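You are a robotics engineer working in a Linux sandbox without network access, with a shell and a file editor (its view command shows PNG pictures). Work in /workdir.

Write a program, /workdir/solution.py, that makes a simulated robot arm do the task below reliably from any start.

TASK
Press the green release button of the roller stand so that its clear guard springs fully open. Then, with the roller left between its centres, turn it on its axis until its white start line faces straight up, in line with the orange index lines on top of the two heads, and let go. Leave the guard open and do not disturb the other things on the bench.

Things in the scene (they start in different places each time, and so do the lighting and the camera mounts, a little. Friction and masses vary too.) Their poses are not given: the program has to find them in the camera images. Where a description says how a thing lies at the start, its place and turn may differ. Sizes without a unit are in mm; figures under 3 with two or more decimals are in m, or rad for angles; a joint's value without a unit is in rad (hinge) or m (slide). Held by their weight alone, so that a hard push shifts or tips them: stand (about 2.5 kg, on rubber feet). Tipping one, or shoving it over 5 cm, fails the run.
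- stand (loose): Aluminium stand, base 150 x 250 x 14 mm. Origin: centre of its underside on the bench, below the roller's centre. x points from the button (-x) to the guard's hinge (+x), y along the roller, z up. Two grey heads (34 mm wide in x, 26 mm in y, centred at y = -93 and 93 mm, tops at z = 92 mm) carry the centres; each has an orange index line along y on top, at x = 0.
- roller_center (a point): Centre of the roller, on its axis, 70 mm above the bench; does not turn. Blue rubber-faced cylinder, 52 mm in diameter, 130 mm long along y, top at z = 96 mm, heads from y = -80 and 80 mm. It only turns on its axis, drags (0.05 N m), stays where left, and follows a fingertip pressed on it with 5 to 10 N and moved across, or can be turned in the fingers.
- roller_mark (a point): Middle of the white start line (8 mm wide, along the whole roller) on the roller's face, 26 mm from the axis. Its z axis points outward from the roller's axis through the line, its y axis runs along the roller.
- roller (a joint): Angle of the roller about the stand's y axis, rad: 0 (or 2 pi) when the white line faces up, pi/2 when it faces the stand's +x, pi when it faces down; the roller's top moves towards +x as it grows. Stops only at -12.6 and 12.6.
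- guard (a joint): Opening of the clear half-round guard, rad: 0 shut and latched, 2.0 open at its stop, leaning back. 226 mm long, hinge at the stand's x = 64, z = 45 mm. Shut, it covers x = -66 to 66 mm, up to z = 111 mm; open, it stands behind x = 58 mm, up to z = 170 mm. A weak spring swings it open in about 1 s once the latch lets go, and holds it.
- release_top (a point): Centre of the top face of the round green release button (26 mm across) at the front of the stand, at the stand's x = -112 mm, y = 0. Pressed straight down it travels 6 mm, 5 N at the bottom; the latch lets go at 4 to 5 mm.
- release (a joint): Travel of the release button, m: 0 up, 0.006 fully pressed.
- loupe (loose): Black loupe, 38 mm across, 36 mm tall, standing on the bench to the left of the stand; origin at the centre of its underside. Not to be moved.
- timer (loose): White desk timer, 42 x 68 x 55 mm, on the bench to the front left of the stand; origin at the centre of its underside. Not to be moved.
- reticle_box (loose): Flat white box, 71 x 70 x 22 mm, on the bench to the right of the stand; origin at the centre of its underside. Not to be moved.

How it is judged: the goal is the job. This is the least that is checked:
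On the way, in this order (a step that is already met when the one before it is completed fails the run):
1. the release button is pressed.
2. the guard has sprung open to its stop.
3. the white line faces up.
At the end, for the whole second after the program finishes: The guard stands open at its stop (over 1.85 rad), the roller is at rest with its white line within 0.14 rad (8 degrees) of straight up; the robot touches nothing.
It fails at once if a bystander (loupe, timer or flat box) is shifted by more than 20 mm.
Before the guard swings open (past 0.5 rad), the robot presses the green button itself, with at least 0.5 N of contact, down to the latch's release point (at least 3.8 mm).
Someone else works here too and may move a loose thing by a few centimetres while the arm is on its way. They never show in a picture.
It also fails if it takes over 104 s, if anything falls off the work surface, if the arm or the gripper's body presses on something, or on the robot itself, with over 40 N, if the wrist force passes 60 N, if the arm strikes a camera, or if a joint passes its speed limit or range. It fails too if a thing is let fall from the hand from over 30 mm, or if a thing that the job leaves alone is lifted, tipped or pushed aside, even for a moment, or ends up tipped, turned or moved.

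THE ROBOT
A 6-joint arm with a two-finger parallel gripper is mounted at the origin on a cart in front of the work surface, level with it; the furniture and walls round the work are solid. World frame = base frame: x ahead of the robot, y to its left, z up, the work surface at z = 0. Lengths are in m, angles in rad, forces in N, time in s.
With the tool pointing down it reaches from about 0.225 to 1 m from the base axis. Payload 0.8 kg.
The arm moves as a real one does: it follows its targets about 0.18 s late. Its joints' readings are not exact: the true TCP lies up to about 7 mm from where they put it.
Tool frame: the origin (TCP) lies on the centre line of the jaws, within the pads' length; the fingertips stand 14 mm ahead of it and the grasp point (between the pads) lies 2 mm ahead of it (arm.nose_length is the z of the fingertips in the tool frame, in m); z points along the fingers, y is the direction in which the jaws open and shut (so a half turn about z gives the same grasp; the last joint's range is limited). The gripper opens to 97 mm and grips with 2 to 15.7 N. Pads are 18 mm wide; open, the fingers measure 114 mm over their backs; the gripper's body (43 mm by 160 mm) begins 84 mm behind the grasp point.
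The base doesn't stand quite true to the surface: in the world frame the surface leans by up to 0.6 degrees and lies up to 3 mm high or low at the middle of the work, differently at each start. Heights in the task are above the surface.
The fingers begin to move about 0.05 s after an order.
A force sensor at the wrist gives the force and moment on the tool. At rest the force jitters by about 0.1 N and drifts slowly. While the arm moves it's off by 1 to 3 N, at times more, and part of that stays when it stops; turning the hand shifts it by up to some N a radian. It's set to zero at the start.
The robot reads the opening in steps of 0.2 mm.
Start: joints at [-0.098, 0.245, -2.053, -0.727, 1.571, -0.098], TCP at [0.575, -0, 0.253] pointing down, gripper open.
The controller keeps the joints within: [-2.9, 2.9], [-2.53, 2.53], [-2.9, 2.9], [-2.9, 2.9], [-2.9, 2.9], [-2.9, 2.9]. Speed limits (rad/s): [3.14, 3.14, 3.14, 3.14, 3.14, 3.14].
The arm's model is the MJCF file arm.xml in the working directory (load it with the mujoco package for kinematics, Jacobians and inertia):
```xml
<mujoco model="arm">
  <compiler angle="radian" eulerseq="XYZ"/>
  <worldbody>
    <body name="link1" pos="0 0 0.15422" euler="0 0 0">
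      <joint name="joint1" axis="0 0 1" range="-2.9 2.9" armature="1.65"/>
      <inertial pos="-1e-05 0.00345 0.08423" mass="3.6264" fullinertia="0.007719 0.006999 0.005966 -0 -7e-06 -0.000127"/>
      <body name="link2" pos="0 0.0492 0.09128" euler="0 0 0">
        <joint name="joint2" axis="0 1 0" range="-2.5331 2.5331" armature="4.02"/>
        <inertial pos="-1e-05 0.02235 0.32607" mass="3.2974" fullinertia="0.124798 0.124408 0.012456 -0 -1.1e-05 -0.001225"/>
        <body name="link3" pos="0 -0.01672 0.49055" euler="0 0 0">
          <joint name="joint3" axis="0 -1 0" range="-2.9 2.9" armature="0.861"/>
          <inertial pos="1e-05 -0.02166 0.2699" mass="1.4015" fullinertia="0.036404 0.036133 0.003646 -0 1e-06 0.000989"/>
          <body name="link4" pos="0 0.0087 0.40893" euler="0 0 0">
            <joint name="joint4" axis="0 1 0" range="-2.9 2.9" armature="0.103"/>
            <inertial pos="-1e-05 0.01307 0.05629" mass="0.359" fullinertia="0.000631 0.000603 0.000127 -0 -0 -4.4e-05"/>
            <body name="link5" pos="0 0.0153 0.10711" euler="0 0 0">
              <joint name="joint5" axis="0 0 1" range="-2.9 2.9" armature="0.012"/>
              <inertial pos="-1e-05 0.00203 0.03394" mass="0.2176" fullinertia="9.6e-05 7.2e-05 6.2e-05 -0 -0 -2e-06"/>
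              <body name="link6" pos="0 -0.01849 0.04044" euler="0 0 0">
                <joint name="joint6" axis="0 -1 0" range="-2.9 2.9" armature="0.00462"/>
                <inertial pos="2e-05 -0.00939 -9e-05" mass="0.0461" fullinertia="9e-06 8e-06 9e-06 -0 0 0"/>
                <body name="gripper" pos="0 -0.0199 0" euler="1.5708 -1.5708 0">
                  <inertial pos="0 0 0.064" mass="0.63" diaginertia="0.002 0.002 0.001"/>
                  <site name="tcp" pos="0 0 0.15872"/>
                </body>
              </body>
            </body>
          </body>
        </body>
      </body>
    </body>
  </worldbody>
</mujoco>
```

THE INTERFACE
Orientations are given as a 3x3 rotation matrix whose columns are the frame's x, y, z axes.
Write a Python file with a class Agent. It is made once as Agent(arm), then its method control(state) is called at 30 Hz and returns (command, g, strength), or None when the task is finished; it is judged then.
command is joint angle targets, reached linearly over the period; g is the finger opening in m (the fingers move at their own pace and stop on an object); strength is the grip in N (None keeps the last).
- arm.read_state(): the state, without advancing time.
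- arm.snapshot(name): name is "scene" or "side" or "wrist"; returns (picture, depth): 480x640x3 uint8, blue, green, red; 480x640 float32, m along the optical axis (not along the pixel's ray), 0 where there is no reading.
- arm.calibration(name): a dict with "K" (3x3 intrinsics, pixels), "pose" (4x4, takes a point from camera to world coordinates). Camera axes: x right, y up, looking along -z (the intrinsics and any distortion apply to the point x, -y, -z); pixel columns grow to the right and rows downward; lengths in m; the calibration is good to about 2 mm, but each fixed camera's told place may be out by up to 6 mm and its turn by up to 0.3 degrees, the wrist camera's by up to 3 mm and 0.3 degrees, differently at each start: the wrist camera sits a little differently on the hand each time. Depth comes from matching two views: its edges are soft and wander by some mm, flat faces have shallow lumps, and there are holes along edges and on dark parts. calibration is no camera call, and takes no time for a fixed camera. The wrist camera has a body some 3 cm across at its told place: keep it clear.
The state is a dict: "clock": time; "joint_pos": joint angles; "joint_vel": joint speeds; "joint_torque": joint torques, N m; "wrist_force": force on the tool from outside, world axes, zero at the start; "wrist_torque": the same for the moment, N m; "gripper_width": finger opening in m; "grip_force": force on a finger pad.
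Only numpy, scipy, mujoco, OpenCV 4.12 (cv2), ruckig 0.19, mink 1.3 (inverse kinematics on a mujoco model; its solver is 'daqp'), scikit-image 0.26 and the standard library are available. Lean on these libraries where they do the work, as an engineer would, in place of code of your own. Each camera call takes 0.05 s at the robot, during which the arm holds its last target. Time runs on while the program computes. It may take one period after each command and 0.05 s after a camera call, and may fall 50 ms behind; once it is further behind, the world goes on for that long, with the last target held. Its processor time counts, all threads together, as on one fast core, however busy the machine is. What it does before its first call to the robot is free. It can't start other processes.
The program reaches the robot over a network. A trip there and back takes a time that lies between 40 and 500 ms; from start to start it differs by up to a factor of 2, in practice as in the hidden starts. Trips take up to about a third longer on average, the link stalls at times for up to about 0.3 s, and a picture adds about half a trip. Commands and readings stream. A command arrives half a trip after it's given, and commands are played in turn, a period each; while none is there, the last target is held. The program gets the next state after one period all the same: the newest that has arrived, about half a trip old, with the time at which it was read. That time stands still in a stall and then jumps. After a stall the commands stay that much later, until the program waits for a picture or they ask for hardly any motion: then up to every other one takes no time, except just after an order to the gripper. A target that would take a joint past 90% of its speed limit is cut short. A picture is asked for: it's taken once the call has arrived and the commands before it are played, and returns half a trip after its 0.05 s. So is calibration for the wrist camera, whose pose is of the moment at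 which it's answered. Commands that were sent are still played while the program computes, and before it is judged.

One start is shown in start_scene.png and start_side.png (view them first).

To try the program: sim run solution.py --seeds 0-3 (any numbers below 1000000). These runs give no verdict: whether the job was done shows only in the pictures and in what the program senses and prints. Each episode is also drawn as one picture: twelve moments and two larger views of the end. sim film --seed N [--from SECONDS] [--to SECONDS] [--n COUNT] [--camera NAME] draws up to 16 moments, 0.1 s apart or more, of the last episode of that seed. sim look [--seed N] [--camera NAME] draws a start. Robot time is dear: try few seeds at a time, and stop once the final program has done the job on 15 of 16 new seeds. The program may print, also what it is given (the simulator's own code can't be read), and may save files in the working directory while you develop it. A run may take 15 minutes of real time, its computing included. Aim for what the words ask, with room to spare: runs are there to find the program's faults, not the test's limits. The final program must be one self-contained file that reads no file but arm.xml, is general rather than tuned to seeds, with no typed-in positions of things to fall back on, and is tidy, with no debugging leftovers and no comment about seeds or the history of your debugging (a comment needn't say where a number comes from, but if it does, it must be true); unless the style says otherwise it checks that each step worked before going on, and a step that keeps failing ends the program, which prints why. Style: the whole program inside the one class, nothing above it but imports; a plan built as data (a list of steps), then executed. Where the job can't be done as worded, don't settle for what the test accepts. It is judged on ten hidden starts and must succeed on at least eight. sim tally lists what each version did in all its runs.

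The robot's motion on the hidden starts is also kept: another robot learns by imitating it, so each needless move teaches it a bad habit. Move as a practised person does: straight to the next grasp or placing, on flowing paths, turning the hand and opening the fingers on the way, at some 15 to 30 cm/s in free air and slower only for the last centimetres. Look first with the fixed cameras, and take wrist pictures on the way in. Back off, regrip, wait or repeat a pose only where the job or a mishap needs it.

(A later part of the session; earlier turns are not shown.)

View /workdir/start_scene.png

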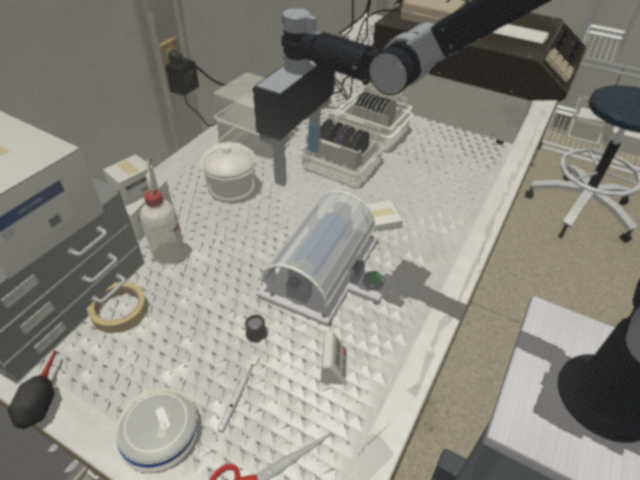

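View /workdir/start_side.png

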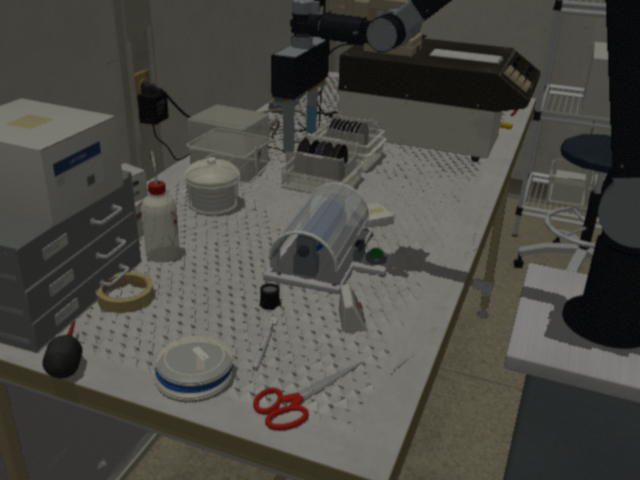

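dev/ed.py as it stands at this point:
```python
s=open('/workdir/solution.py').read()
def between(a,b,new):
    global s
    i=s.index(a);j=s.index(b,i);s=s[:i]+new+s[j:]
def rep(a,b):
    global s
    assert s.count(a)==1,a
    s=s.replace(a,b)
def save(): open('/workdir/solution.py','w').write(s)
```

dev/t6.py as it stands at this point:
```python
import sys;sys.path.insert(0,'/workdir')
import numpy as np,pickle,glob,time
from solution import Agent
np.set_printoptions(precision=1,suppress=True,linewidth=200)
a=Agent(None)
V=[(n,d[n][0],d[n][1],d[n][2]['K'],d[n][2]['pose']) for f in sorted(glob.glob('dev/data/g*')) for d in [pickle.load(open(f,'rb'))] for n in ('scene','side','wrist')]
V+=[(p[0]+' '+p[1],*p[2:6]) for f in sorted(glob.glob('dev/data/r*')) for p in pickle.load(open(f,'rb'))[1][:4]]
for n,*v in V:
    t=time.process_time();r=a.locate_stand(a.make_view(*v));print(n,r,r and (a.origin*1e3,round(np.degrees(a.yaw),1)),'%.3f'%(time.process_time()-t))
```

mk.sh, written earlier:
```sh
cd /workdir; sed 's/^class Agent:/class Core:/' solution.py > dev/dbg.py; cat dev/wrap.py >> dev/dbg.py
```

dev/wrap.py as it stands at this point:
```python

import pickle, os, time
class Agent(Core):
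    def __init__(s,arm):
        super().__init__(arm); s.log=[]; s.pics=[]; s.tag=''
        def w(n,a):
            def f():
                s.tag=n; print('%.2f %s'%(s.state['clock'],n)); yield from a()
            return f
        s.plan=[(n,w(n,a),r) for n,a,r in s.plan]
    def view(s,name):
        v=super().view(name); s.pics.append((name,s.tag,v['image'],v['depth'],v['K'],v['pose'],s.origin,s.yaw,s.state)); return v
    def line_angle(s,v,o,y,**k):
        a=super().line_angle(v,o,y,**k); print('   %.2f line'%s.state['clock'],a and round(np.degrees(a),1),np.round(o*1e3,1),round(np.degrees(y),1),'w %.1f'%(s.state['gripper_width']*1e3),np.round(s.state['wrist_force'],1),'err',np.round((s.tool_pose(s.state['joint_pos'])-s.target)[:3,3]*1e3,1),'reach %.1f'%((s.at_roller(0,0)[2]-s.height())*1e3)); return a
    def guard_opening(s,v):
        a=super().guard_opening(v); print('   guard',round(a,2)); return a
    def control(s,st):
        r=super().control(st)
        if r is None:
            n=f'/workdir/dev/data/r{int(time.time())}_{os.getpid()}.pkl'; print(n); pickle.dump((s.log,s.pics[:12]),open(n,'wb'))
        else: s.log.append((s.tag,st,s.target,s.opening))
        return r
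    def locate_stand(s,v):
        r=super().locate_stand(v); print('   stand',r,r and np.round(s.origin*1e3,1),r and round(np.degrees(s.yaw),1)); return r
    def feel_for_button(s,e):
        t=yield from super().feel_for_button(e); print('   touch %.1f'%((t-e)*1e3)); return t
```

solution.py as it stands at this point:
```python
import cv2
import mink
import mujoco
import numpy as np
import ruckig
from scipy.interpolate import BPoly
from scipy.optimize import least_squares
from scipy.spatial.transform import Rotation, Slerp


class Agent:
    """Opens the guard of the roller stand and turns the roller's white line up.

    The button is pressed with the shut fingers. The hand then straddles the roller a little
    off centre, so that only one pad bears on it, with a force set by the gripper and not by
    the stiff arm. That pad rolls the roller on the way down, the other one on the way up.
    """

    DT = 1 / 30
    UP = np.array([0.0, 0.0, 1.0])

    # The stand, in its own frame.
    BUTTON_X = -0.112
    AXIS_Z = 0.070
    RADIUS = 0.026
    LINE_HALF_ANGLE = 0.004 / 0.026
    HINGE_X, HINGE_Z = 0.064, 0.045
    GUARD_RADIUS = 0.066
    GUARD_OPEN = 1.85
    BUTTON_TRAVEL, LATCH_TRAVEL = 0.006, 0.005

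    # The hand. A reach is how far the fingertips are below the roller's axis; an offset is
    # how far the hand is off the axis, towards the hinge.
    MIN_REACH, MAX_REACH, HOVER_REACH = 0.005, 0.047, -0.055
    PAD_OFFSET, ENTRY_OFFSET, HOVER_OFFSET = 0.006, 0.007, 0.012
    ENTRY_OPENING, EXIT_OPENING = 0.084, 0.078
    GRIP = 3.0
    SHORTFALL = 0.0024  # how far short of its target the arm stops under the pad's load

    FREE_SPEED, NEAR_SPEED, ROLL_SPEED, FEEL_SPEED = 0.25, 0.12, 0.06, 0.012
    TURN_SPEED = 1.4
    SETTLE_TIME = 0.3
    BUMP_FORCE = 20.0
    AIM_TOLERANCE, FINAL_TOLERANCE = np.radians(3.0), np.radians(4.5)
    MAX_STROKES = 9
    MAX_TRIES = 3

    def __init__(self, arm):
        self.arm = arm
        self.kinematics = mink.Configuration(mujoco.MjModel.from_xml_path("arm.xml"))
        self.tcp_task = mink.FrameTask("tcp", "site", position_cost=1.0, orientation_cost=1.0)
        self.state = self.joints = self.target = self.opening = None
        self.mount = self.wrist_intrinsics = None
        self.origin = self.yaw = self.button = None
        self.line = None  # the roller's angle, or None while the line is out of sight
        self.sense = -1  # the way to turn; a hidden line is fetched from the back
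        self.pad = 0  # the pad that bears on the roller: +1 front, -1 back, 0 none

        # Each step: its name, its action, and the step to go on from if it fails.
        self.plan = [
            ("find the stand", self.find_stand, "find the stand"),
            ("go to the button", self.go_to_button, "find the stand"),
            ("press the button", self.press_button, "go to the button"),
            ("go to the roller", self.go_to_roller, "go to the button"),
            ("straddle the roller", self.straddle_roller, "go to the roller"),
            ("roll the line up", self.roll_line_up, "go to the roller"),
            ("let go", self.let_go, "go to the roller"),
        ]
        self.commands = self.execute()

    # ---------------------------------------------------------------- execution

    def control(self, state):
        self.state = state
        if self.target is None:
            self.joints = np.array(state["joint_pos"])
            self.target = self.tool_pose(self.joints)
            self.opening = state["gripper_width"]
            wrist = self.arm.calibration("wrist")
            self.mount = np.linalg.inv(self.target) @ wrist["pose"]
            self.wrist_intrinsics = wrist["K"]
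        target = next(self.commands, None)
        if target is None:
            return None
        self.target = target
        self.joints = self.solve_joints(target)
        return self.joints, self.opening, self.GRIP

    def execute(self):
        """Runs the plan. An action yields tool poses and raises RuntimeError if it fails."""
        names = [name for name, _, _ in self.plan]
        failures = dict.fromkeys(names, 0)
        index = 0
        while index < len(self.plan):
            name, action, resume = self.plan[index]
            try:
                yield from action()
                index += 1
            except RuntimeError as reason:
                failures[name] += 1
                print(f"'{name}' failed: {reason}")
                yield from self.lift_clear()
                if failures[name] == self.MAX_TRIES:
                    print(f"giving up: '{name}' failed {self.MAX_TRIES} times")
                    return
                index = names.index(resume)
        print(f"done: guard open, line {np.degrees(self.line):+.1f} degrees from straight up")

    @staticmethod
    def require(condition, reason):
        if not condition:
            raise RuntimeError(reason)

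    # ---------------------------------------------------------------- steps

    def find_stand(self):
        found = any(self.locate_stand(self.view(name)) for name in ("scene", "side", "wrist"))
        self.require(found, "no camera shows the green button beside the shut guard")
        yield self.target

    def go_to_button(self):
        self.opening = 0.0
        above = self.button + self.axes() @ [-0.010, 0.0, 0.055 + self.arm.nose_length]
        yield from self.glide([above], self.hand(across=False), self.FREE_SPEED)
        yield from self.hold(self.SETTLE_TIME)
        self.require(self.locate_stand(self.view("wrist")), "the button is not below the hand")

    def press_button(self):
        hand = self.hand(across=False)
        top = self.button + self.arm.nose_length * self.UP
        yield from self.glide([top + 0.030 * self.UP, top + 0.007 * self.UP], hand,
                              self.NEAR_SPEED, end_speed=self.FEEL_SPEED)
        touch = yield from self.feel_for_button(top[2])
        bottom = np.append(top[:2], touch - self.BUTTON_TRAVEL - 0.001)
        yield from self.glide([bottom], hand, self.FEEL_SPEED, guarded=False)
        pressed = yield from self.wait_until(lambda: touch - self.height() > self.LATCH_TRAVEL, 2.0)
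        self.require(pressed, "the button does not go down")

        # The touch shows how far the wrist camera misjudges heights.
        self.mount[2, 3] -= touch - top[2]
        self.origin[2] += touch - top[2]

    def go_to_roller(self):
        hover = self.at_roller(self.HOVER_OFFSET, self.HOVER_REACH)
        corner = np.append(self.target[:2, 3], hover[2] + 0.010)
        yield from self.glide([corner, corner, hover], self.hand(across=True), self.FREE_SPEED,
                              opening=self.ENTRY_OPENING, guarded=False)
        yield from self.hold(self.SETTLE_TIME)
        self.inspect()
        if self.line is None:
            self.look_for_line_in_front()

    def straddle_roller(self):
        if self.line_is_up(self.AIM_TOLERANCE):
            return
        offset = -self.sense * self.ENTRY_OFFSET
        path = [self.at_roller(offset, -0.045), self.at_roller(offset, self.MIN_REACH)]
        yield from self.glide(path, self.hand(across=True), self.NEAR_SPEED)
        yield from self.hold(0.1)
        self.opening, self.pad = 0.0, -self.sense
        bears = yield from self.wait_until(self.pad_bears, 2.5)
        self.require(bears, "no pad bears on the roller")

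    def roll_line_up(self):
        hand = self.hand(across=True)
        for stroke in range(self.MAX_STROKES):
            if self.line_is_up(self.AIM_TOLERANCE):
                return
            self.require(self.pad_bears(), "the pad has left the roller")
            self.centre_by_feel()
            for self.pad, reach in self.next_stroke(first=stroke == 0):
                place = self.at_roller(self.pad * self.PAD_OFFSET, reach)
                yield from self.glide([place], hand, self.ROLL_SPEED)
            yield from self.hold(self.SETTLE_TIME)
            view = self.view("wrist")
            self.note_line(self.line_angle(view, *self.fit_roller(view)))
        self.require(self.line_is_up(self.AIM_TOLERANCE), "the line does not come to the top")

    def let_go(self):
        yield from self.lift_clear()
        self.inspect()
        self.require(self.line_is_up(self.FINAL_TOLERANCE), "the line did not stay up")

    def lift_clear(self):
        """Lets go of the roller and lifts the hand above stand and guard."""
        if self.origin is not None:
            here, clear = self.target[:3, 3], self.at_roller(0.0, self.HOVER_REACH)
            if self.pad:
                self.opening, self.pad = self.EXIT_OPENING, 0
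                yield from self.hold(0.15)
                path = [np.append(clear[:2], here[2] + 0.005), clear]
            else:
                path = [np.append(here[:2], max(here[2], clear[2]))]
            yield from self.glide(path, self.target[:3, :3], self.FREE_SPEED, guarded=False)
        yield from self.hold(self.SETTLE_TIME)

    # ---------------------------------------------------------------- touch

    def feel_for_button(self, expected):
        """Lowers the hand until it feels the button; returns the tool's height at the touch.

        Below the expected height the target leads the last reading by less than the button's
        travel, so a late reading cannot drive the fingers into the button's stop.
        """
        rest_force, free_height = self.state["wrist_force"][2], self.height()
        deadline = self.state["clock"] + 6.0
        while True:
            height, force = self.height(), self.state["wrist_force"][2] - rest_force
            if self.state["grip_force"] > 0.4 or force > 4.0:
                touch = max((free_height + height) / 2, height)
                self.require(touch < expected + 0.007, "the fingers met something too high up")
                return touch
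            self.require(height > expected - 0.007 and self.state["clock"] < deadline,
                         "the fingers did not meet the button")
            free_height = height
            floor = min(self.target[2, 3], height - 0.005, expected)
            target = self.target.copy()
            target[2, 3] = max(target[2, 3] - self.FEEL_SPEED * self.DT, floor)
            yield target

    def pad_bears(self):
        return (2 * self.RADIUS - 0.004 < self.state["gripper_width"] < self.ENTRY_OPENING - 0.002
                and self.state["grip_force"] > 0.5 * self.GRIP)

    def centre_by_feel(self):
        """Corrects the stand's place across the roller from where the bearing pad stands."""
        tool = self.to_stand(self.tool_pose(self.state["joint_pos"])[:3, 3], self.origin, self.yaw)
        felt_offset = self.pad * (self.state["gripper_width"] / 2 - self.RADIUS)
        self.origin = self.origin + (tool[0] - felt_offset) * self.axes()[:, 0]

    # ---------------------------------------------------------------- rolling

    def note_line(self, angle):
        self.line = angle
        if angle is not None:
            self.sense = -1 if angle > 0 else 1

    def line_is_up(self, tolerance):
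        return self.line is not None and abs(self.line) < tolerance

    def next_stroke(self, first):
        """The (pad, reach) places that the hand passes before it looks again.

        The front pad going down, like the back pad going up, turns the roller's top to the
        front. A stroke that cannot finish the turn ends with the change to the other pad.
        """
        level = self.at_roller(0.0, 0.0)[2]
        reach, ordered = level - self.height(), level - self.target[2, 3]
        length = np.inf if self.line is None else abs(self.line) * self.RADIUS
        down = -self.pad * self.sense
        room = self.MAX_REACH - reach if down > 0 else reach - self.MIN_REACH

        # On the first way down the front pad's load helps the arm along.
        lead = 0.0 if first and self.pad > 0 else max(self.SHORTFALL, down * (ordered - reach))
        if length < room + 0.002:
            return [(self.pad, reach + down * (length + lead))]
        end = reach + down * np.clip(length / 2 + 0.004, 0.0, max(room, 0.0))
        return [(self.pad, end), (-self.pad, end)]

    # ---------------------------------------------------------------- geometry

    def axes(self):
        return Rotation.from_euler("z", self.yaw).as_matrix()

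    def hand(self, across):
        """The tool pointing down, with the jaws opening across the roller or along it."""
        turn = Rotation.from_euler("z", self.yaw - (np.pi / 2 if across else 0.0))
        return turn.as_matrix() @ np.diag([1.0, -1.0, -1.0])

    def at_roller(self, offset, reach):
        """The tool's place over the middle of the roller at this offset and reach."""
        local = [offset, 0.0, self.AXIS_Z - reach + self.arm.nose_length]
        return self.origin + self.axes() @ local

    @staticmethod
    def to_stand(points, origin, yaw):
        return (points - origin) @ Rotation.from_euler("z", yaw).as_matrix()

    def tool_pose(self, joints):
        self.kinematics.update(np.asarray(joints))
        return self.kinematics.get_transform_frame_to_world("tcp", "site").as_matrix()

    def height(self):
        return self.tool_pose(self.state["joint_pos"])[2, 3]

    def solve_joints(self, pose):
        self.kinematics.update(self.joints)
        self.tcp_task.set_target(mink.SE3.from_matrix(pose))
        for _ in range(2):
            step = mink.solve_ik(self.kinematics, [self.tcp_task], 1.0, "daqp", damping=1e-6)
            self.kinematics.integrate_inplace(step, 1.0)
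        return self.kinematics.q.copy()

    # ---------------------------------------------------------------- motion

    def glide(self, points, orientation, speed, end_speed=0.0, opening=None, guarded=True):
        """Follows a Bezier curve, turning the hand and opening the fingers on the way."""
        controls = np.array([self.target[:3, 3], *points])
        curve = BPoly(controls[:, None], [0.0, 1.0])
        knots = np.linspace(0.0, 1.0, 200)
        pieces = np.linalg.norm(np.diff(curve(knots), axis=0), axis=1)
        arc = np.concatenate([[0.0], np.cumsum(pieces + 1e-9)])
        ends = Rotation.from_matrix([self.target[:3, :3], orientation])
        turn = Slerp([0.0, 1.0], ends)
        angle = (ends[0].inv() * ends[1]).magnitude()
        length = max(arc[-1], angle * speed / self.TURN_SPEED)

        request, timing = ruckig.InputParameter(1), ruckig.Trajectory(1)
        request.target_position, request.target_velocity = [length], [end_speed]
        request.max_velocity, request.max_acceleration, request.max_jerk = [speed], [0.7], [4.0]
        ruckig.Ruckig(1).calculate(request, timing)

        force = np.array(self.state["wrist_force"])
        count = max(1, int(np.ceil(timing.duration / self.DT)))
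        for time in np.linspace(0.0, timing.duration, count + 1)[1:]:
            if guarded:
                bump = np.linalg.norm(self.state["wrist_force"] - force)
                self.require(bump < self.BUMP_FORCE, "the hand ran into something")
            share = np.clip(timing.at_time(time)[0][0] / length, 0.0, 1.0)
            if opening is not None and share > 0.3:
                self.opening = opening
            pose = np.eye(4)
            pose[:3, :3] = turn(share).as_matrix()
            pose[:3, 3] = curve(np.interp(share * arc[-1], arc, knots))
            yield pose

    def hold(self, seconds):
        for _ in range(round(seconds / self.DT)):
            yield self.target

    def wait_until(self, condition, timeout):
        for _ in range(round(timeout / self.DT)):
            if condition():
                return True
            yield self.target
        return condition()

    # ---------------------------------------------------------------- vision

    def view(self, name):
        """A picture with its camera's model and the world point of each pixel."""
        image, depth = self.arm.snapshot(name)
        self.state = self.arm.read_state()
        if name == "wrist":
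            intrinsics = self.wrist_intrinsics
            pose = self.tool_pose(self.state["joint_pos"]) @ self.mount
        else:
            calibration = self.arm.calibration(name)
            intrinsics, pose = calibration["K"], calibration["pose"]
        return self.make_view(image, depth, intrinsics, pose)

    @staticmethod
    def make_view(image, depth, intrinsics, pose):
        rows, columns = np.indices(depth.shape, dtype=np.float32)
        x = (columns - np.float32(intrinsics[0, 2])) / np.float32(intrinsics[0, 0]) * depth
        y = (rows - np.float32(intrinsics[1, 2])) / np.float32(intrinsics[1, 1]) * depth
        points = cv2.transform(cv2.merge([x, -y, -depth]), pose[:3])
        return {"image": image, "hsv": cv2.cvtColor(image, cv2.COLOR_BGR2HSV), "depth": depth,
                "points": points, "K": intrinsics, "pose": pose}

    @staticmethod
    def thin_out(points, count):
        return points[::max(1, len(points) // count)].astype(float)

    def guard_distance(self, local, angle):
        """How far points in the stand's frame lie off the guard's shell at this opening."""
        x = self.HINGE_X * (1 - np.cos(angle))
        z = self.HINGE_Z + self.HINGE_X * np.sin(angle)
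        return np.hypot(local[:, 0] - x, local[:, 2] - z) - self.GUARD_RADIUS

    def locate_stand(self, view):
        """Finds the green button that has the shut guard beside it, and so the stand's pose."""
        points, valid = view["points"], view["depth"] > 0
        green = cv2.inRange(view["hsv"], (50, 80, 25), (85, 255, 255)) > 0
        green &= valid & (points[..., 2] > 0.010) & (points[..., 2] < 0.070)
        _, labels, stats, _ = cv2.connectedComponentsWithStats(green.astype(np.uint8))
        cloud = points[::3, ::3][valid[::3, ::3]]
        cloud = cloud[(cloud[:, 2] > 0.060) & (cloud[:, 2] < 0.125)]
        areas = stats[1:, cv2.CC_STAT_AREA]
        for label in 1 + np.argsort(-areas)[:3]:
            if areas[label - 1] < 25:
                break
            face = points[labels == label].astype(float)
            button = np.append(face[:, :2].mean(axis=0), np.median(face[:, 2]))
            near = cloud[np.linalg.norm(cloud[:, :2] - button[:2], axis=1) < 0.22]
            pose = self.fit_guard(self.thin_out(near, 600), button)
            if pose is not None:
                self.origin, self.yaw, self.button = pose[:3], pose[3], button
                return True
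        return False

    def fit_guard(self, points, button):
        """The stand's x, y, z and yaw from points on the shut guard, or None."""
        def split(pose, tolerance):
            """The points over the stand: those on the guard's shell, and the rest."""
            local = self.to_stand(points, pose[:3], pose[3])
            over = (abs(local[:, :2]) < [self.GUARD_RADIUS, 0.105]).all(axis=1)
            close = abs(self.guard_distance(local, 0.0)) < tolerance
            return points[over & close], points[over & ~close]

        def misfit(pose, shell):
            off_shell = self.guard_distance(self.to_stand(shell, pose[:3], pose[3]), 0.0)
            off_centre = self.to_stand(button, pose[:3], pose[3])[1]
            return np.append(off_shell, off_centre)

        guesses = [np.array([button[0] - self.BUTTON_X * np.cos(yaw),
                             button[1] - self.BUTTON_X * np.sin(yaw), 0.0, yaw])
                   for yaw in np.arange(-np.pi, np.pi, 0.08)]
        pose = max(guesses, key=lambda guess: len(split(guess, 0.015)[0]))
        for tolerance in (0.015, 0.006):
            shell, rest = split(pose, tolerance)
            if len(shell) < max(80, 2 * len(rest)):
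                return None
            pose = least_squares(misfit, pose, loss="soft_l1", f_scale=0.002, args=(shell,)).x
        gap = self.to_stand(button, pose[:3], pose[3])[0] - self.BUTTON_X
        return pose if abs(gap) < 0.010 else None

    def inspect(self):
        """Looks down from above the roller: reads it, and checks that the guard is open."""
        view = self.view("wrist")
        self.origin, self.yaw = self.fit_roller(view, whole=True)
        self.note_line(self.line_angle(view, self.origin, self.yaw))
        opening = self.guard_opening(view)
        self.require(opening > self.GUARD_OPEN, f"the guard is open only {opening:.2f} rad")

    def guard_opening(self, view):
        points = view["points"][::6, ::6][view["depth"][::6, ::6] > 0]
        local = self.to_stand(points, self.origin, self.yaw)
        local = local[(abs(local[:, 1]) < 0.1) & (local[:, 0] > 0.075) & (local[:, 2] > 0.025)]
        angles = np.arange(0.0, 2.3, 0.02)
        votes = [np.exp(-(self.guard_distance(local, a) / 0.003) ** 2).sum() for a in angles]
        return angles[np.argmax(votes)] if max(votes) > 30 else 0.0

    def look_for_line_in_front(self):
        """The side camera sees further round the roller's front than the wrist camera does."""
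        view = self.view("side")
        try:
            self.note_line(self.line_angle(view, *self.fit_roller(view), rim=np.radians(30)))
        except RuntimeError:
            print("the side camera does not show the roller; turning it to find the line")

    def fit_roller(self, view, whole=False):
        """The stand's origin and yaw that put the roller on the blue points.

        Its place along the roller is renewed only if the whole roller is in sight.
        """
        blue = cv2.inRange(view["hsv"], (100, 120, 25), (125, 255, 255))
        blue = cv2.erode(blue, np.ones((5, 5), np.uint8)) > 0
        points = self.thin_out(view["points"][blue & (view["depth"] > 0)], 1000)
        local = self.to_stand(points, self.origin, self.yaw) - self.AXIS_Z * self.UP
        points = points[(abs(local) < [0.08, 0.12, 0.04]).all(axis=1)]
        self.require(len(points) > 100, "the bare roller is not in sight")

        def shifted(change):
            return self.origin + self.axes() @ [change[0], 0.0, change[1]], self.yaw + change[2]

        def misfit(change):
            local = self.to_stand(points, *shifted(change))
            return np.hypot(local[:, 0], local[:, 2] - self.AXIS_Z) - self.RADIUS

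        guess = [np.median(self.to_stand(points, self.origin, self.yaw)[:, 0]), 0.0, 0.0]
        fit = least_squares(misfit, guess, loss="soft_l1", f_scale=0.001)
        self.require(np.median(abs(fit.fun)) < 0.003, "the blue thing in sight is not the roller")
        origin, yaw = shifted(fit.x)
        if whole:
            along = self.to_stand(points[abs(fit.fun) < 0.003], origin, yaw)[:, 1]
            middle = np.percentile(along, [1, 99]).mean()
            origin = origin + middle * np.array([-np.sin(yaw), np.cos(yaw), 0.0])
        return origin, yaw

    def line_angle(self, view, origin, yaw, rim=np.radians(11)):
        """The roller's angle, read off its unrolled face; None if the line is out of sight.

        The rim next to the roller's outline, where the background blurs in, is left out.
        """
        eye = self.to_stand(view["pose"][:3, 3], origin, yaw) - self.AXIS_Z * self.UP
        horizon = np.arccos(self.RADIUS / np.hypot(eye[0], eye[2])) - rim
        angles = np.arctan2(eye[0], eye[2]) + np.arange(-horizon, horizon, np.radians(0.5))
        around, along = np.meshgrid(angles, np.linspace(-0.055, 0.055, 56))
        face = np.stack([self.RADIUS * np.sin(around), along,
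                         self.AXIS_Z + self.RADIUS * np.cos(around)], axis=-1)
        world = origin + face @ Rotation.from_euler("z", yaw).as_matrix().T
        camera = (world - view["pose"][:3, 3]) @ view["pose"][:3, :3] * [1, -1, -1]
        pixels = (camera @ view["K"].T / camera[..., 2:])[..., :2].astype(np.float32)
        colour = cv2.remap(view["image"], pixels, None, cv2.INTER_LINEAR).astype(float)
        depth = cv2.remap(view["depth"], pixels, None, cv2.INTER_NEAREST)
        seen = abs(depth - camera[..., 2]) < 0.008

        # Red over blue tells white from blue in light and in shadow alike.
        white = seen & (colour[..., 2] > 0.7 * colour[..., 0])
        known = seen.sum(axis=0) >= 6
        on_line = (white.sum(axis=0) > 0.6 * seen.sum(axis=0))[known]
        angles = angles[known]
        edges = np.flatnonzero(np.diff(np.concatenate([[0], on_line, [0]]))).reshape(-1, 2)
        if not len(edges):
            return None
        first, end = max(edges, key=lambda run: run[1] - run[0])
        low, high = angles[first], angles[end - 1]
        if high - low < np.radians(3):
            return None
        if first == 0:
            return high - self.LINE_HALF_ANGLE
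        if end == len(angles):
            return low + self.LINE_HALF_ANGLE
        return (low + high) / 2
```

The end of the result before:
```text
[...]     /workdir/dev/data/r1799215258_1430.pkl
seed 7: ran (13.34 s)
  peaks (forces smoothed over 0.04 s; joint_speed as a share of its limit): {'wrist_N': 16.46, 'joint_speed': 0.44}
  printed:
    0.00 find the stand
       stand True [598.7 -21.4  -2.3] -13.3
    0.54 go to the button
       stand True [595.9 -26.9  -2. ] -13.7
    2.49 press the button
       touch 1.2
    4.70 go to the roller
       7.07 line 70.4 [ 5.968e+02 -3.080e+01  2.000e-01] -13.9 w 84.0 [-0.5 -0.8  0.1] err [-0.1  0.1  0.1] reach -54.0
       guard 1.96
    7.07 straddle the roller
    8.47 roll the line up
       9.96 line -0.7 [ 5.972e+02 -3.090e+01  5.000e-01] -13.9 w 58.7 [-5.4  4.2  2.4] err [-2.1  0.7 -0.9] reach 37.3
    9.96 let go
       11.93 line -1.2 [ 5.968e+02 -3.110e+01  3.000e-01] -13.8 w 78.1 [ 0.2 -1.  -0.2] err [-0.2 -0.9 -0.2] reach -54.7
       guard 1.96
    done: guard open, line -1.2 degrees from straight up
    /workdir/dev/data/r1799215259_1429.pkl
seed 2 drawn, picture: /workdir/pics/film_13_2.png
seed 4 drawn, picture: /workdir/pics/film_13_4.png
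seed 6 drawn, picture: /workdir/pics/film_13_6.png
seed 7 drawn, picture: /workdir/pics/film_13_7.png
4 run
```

```bash
cd /workdir; python - <<'E'
import sys;sys.path.insert(0,'dev')
from ed import *
rep('    BUTTON_X = -0.112\n','    BUTTON_X, BUTTON_RADIUS = -0.112, 0.013\n')
rep('0.005, 0.047, -0.055','0.005, 0.046, -0.055')
between('    def go_to_button','    def go_to_roller','''    def go_to_button(self):
        """Stops above the button for a close look; follows it if it lies behind the fingers."""
        self.opening = 0.0
        for _ in range(self.MAX_TRIES):
            expected = self.button
            above = expected + self.axes() @ [-0.015, 0.0, 0.055 + self.arm.nose_length]
            yield from self.glide([above], self.hand(across=False), self.FREE_SPEED)
            yield from self.hold(self.SETTLE_TIME)
            share_seen = self.locate_stand(self.view("wrist"))
            self.require(share_seen, "the button is not below the hand")
            if share_seen > 0.9 or np.linalg.norm(self.button - expected) < 0.006:
                return
        raise RuntimeError("no clear view of the button")

    def press_button(self):
        hand = self.hand(across=False)
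        top = self.button + self.arm.nose_length * self.UP
        yield from self.glide([top + 0.040 * self.UP, top + 0.007 * self.UP], hand,
                              self.NEAR_SPEED, end_speed=self.FEEL_SPEED)
        rest_force = self.state["wrist_force"][2]
        touch = yield from self.feel_for_button(top[2], rest_force)
        bottom = np.append(top[:2], touch - self.BUTTON_TRAVEL - 0.0003)
        yield from self.glide([bottom], hand, self.FEEL_SPEED, guarded=False)

        def pressed():
            at_stop = self.state["wrist_force"][2] - rest_force > 9.0
            return at_stop or touch - self.height() > self.LATCH_TRAVEL

        self.require((yield from self.wait_until(pressed, 2.0)), "the button does not go down")

        # The touch shows how far the wrist camera misjudges heights.
        self.mount[2, 3] -= touch - top[2]
        self.origin[2] += touch - top[2]

''')
rep('def feel_for_button(self, expected):','def feel_for_button(self, expected, rest_force):')
rep('''        rest_force, free_height = self.state["wrist_force"][2], self.height()
''','''        free_height = self.height()
''')
rep('touch = max((free_height + height) / 2, height)','touch = (free_height + height) / 2')
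rep('''            for self.pad, reach in self.next_stroke(first=stroke == 0):
                place = self.at_roller(self.pad * self.PAD_OFFSET, reach)
                yield from self.glide([place], hand, self.ROLL_SPEED)
''','''            for pad, reach in self.next_stroke(first=stroke == 0):
                self.pad = pad
                place = self.at_roller(pad * self.PAD_OFFSET, reach)
                yield from self.glide([place], hand, self.ROLL_SPEED)
''')
rep('''            return [(self.pad, reach + down * (length + lead))]
''','''            end = reach + down * (length + lead)
            return [(self.pad, np.clip(end, self.MIN_REACH - 0.005, self.MAX_REACH + 0.005))]
''')
rep('''        """Finds the green button that has the shut guard beside it, and so the stand's pose."""''','''        """Finds the green button that has the shut guard beside it, and so the stand's pose.

        Returns the share of the button's face that is in sight, 0 if the stand is not found.
        """''')
rep('''                return True
        return False

    def fit_guard''','''                above = view["pose"][2, 3] - button[2]
                area = (view["depth"][labels == label] ** 3).sum() / (view["K"][0, 0] ** 2 * above)
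                return area / (np.pi * self.BUTTON_RADIUS ** 2)
        return 0.0

    def fit_guard''')
save()
E
sed -i 's/def feel_for_button(s,e)/def feel_for_button(s,e,f)/; s/feel_for_button(e);/feel_for_button(e,f);/' dev/wrap.py
python dev/t6.py | grep wrist; sh dev/mk.sh; cp dev/dbg.py dev/dbg2.py; cat >> dev/dbg2.py <<'E'
    def find_stand(s):
        yield from super().find_stand()
        if not hasattr(s,'faked'):
            s.faked=1
            d={-0.119:[.035,.004,0],-0.037:[.03,-.012,0],-0.016:[-.02,.035,0]}
            d=np.array(d[min(d,key=lambda k:abs(k-s.origin[1]))]); print('fake',d); s.origin=s.origin+d; s.button=s.button+d
E
sim run dev/dbg2.py --seeds 1,3,5
```

```text
wrist 1.1118026445246216 (array([534.9, -91.7,  -3.6]), np.float64(-16.4)) 0.028
wrist 1.0493997089709306 (array([560.4, -17. ,  -2.5]), np.float64(-8.6)) 0.027
wrist 1.1049844178181376 (array([539.5, -39.7,  -0.2]), np.float64(-19.4)) 0.027
wrist go to the button 0.9479471417146896 (array([560.6, -17.6,  -3.2]), np.float64(-9.1)) 0.029
wrist go to the roller 0.0 0.0 0.018
wrist go to the button 1.0083561481675887 (array([ 519.9, -120.4,   -5.3]), np.float64(3.7)) 0.030
wrist go to the roller 0.0 0.0 0.018
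wrist go to the button 0.9611675364935174 (array([529.3, -38.4,  -6.4]), np.float64(8.3)) 0.033
wrist go to the roller 0.0 0.0 0.018
wrist go to the button 0.830723941832255 (array([534.7, -90.6,  -4.4]), np.float64(-16.6)) 0.034
wrist go to the roller 0.0 0.0 0.019
wrist go to the button 0.9846816126442559 (array([534.6, -90.8,  -4.7]), np.float64(-16.5)) 0.033
wrist go to the roller 0.0 0.0 0.018
wrist roll the line up 0.0 0.0 0.017
wrist go to the button 0.9986381536442284 (array([603.6, -53.5,  -0.1]), np.float64(-5.1)) 0.023
wrist go to the roller 0.0 0.0 0.016
wrist roll the line up 0.0 0.0 0.015
wrist go to the button 0.994677882762786 (array([595.9, -26.9,  -2. ]), np.float64(-13.7)) 0.027
wrist go to the roller 0.0 0.0 0.022
wrist roll the line up 0.0 0.0 0.039
wrist go to the button 0.9272243748233091 (array([611. ,  12.8,  -3.8]), np.float64(-17.3)) 0.032
wrist go to the roller 0.0 0.0 0.017
wrist roll the line up 0.0 0.0 0.017
seed 1: ran (22.57 s)
  peaks (forces smoothed over 0.04 s; joint_speed as a share of its limit): {'wrist_N': 6.94, 'joint_speed': 0.44}
  printed:
    0.00 find the stand
       stand 1.0650098604463742 [571.2 -16.2  -5.5] -8.5
    fake [-0.02   0.035  0.   ]
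    0.69 go to the button
       stand 0.8817823822878567 [560.6 -16.6  -3.5] -9.0
       stand 0.9219855963438288 [561.3 -16.8  -2.4] -8.9
    4.38 press the button
       touch -0.2
    6.97 go to the roller
       9.44 line None [565.1 -21.7  -2.2] -8.9 w 84.0 [-1.4  0.6  0.2] err [-0.2  0.2  0. ] reach -54.6
       guard 1.96
       9.91 line None [ 5.652e+02 -2.170e+01  2.000e-01] -9.8 w 84.0 [-1.3  0.6  0.2] err [ 0.  -0.   0.1] reach -54.7
    9.91 straddle the roller
    11.36 roll the line up
       13.57 line None [564.5 -21.6  -1.9] -8.5 w 57.4 [5.3 1.9 2.3] err [ 3.  -0.5 -1.2] reach 47.2
       15.73 line 22.9 [564.7 -21.7  -2.2] -8.7 w 52.4 [-6.9  2.2  0.3] err [-5.5  0.8 -2.5] reach 7.5
       17.09 line -10.0 [564.8 -21.7  -2.2] -8.7 w 53.6 [-7.3  1.6  1.8] err [-5.1  0.8 -1.8] reach 22.1
       18.24 line -6.8 [565.  -21.7  -1.7] -8.7 w 54.5 [-7.   1.5 -1.7] err [-4.7  0.7 -4.9] reach 20.1
       19.37 line 0.8 [564.7 -21.7  -2.2] -8.8 w 54.1 [-6.9  1.2 -1.9] err [-4.9  0.7 -5. ] reach 17.1
    19.37 let go
       21.12 line 0.9 [565.  -21.   -2.2] -8.6 w 78.1 [-1.2  0.2 -0. ] err [-0.3 -0.1 -0.5] reach -54.5
       guard 1.96
    done: guard open, line +0.9 degrees from straight up
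    /workdir/dev/data/r1799215370_1527.pkl
seed 3: ran (17.42 s)
  peaks (forces smoothed over 0.04 s; joint_speed as a share of its limit): {'wrist_N': 11.34, 'joint_speed': 0.49}
  printed:
    0.00 find the stand
       stand 1.1026836410002556 [ 527.5 -119.1   -1.2] 3.4
    fake [0.035 0.004 0.   ]
    0.54 go to the button
       stand 0.13095894824842766 [ 519.  -111.    -5.3] 3.5
       stand 1.0057866741131605 [ 519.9 -120.3   -4.7] 3.6
    4.21 press the button
       touch -0.0
    6.64 go to the roller
       9.03 line None [ 520.8 -124.    -4.5] 3.0 w 84.0 [ 0.3 -0.3 -0.5] err [-0.3 -0.8  0. ] reach -54.8
       guard 1.94
       9.43 line None [ 525.2 -123.8    2.9] 4.5 w 84.0 [-0.3 -0.4 -0.5] err [0.  0.  0.1] reach -54.9
    9.43 straddle the roller
    10.87 roll the line up
       12.99 line 31.3 [ 520.5 -124.    -3.6] 3.3 w 57.8 [5.7 1.2 1.4] err [ 3.   0.2 -0.5] reach 46.5
       14.27 line 0.5 [ 520.5 -124.    -3.7] 3.3 w 59.8 [ 5.8  0.7 -2.4] err [ 1.8  0.2 -2.9] reach 32.9
    14.27 let go
       16.01 line 0.1 [ 521.1 -125.    -4.2] 3.3 w 78.1 [ 0.3 -0.8 -0.3] err [-0.5 -0.2 -0.6] reach -54.1
       guard 1.94
    done: guard open, line +0.1 degrees from straight up
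    /workdir/dev/data/r1799215361_1526.pkl
seed 5: ran (15.76 s)
  peaks (forces smoothed over 0.04 s; joint_speed as a share of its limit): {'wrist_N': 7.5, 'joint_speed': 0.49}
  printed:
    0.00 find the stand
       stand 1.0138967837541335 [538.2 -36.9  -1.3] 8.2
    fake [ 0.03  -0.012  0.   ]
    0.53 go to the button
       stand 1.0133337486465104 [529.5 -38.6  -6.1] 8.3
    2.62 press the button
       touch 3.2
    4.89 go to the roller
       7.24 line None [529.5 -45.2  -1.6] 7.5 w 84.0 [ 0.6 -0.7 -0.1] err [-0.9  0.1 -0.5] reach -53.2
       guard 1.96
       7.63 line None [535.2 -44.4  -2.2] 6.9 w 84.0 [ 0.5 -0.7 -0.3] err [-0.1  0.  -0. ] reach -53.7
    7.63 straddle the roller
    9.07 roll the line up
       11.21 line 52.7 [528.5 -45.3  -1.6] 7.9 w 57.7 [6.7 2.  2.3] err [ 2.9  0.6 -0.7] reach 46.7
       12.64 line -0.8 [528.5 -45.3  -1.8] 7.7 w 60.4 [ 6.6  0.4 -2.3] err [ 1.8  0.3 -2.8] reach 23.2
    12.64 let go
       14.31 line -1.2 [528.5 -44.3  -2.2] 7.7 w 78.1 [ 1.1 -0.3 -0.2] err [-0.6 -0.7 -0.8] reach -54.8
       guard 1.96
    done: guard open, line -1.2 degrees from straight up
    /workdir/dev/data/r1799215359_1529.pkl
seed 1 drawn, picture: /workdir/pics/film_16_1.png
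seed 3 drawn, picture: /workdir/pics/film_16_3.png
seed 5 drawn, picture: /workdir/pics/film_16_5.png
3 run
```

```bash
cd /workdir; python - <<'E'
import sys;sys.path.insert(0,'dev')
from ed import *
rep('PAD_OFFSET, ENTRY_OFFSET, HOVER_OFFSET = 0.006, 0.007, 0.012','PAD_OFFSET, HOVER_OFFSET = 0.008, 0.012')
rep('self.ENTRY_OFFSET','self.PAD_OFFSET')
rep('''    SHORTFALL = 0.0024  # how far short of its target the arm stops under the pad's load
''','''
    # How far short of its target the loaded arm stops, by (pad, +1 going down or -1 going up).
    SHORTFALL = {(+1, +1): -0.0007, (+1, -1): 0.0046, (-1, +1): 0.0022, (-1, -1): 0.0028}
''')
rep('share_seen > 0.9','share_seen > 0.8')
rep('for stroke in range(self.MAX_STROKES)','for _ in range(self.MAX_STROKES)')
rep('self.next_stroke(first=stroke == 0)','self.next_stroke()')
rep('def next_stroke(self, first)','def next_stroke(self)')
between('''
        # On the first way down''','    # ---------------------------------------------------------------- geometry','''        finishes = length < room + 0.002
        if not finishes:
            length = np.clip(length / 2 + 0.004, 0.0, max(room, 0.0))
        lead = max(self.SHORTFALL[self.pad, down], down * (ordered - reach))
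        end = np.clip(reach + down * (length + lead), 0.0, self.MAX_REACH + 0.004)
        return [(self.pad, end)] if finishes else [(self.pad, end), (-self.pad, end)]

''')
save()
E
sh dev/mk.sh; sim run dev/dbg.py --seeds 0,1,8,9
```

```text
seed 0: ran (15.23 s)
  peaks (forces smoothed over 0.04 s; joint_speed as a share of its limit): {'wrist_N': 7.06, 'joint_speed': 0.43}
  printed:
    0.00 find the stand
       stand 0.9113916255177236 [542.1 -36.7   1.7] -19.4
    0.57 go to the button
       stand 0.9822230484117231 [539.8 -39.   -0.6] -19.2
    2.68 press the button
       touch 1.3
    5.02 go to the roller
       7.42 line None [541.3 -40.7   1.5] -19.4 w 84.0 [ 0.7 -1.6 -0.3] err [-0.   0.1  0.1] reach -54.3
       guard 1.96
       7.81 line -89.5 [541.8 -40.9  -6.7] -17.5 w 84.0 [ 1.  -1.6 -0.4] err [ 0.  -0.   0.2] reach -54.3
    7.81 straddle the roller
    9.30 roll the line up
       11.01 line -3.1 [541.2 -40.7   2.3] -19.3 w 59.5 [ 6.1 -4.3  2.2] err [ 4.  -2.3  2.7] reach 44.4
       11.95 line 0.7 [541.  -40.6   2.4] -19.3 w 59.8 [ 6.4 -4.   2. ] err [ 3.6 -2.2  2.5] reach 46.0
    11.95 let go
       13.82 line 0.8 [541.7 -40.7   2.3] -19.5 w 78.1 [ 0.6 -1.9 -0.3] err [-0.3  1.4 -0.7] reach -53.5
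       guard 1.96
    done: guard open, line +0.8 degrees from straight up
    /workdir/dev/data/r1799215440_1594.pkl
seed 1: ran (20.81 s)
  peaks (forces smoothed over 0.04 s; joint_speed as a share of its limit): {'wrist_N': 9.08, 'joint_speed': 0.44}
  printed:
    0.00 find the stand
       stand 1.0650098604463742 [571.2 -16.2  -5.5] -8.5
    0.69 go to the button
       stand 0.9392706224873381 [560.6 -17.4  -3.3] -9.1
    2.85 press the button
       touch 0.5
    5.22 go to the roller
       7.70 line None [564.8 -21.2  -1.7] -8.7 w 84.0 [-1.4  0.4  0.1] err [-0.   0.1  0.1] reach -54.0
       guard 1.96
       8.18 line None [565.2 -21.3  -1.6] -8.4 w 84.0 [-1.3  0.5  0.3] err [ 0.  -0.   0.2] reach -54.1
    8.18 straddle the roller
    9.61 roll the line up
       11.89 line None [564.8 -21.2  -1.2] -8.7 w 62.2 [5.4 1.8 1.2] err [ 2.5 -0.5 -2.1] reach 48.3
       14.18 line 7.1 [564.9 -21.2  -1.6] -8.8 w 55.9 [-7.1  1.9  1.8] err [-5.6  0.9 -2.3] reach 4.5
       15.38 line -5.1 [564.9 -21.2  -1.6] -8.8 w 55.0 [-7.1  1.3  2. ] err [-6.4  1.  -2.9] reach 9.9
       16.49 line -6.1 [564.7 -21.2  -1.6] -8.6 w 52.9 [-7.2  1.6  2.2] err [-7.5  1.1 -7.7] reach 10.7
       17.59 line 0.8 [564.7 -21.2  -1.5] -8.7 w 54.4 [-7.   1.8 -1.9] err [-6.7  1.  -7.2] reach 7.5
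    17.59 let go
       19.36 line 0.8 [565.6 -20.9  -1.2] -8.8 w 78.1 [-0.8  0.3 -0.2] err [-0.6 -0.1 -0.7] reach -53.8
       guard 1.96
    done: guard open, line +0.8 degrees from straight up
    /workdir/dev/data/r1799215448_1596.pkl
seed 8: ran (17.14 s)
  peaks (forces smoothed over 0.04 s; joint_speed as a share of its limit): {'wrist_N': 12.61, 'joint_speed': 0.47}
  printed:
    0.00 find the stand
       stand 0.9947566405574181 [603.   24.1   2. ] 11.4
    0.82 go to the button
       stand 0.979662954149543 [592.3  20.8  -3.4] 11.2
    2.95 press the button
       touch 0.4
    5.47 go to the roller
       7.98 line None [595.3  18.6  -2.2] 11.2 w 84.0 [-0.2  1.6  0.3] err [ 0.2 -0.1  0.3] reach -54.5
       guard 1.96
       8.52 line None [592.8  18.1   6. ] 10.8 w 84.0 [-0.3  1.4  0.2] err [ 0.  -0.   0.2] reach -54.4
    8.52 straddle the roller
    10.04 roll the line up
       12.33 line 21.6 [595.9  18.7  -1.6] 11.3 w 63.1 [5.5 3.1 0.9] err [ 2.   0.6 -2.4] reach 48.7
       13.67 line -0.6 [596.3  18.8  -1.6] 11.4 w 64.3 [ 5.9  2.7 -2. ] err [ 1.7  0.5 -2.8] reach 38.9
    13.67 let go
       15.67 line -0.7 [596.   19.1  -1.6] 11.5 w 78.1 [-0.1  1.6 -0.2] err [-0.3 -0.4 -0.5] reach -53.8
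       guard 1.96
    done: guard open, line -0.7 degrees from straight up
    /workdir/dev/data/r1799215443_1600.pkl
seed 9: ran (16.22 s)
  peaks (forces smoothed over 0.04 s; joint_speed as a share of its limit): {'wrist_N': 8.06, 'joint_speed': 0.46}
  printed:
    0.00 find the stand
       stand 1.043850386544901 [620.3  90.4  -1.9] 11.2
    0.56 go to the button
       stand 0.8959240709243038 [619.6  81.5  -4.4] 10.8
    2.54 press the button
       touch 0.7
    4.85 go to the roller
       7.26 line 86.1 [619.5  81.6  -3.3] 11.3 w 84.0 [-0.8 -0.7 -0.8] err [ 0.  -0.5  0.2] reach -54.8
       guard 1.96
    7.26 straddle the roller
    8.70 roll the line up
       10.31 line 46.5 [619.9  81.7  -2.3] 11.2 w 62.2 [-6.1 -3.8  1.3] err [-2.5  0.1 -1. ] reach 45.1
       11.79 line 37.8 [619.8  81.6  -2.3] 11.0 w 62.4 [ 6.  -3.4 -0.6] err [ 1.7  1.1 -3.2] reach 48.5
       13.07 line -1.2 [619.5  81.6  -2.3] 11.3 w 63.4 [ 5.9 -4.2 -2.1] err [ 2.   1.2 -3.2] reach 31.3
    13.07 let go
       14.81 line -1.7 [619.8  79.9  -2.8] 11.3 w 78.1 [-0.7 -0.8 -0.2] err [-0.3 -0.3 -0.7] reach -53.8
       guard 1.96
    done: guard open, line -1.7 degrees from straight up
    /workdir/dev/data/r1799215445_1601.pkl
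seed 0 drawn, picture: /workdir/pics/film_20_0.png
seed 1 drawn, picture: /workdir/pics/film_20_1.png
seed 8 drawn, picture: /workdir/pics/film_20_8.png
seed 9 drawn, picture: /workdir/pics/film_20_9.png
4 run
```

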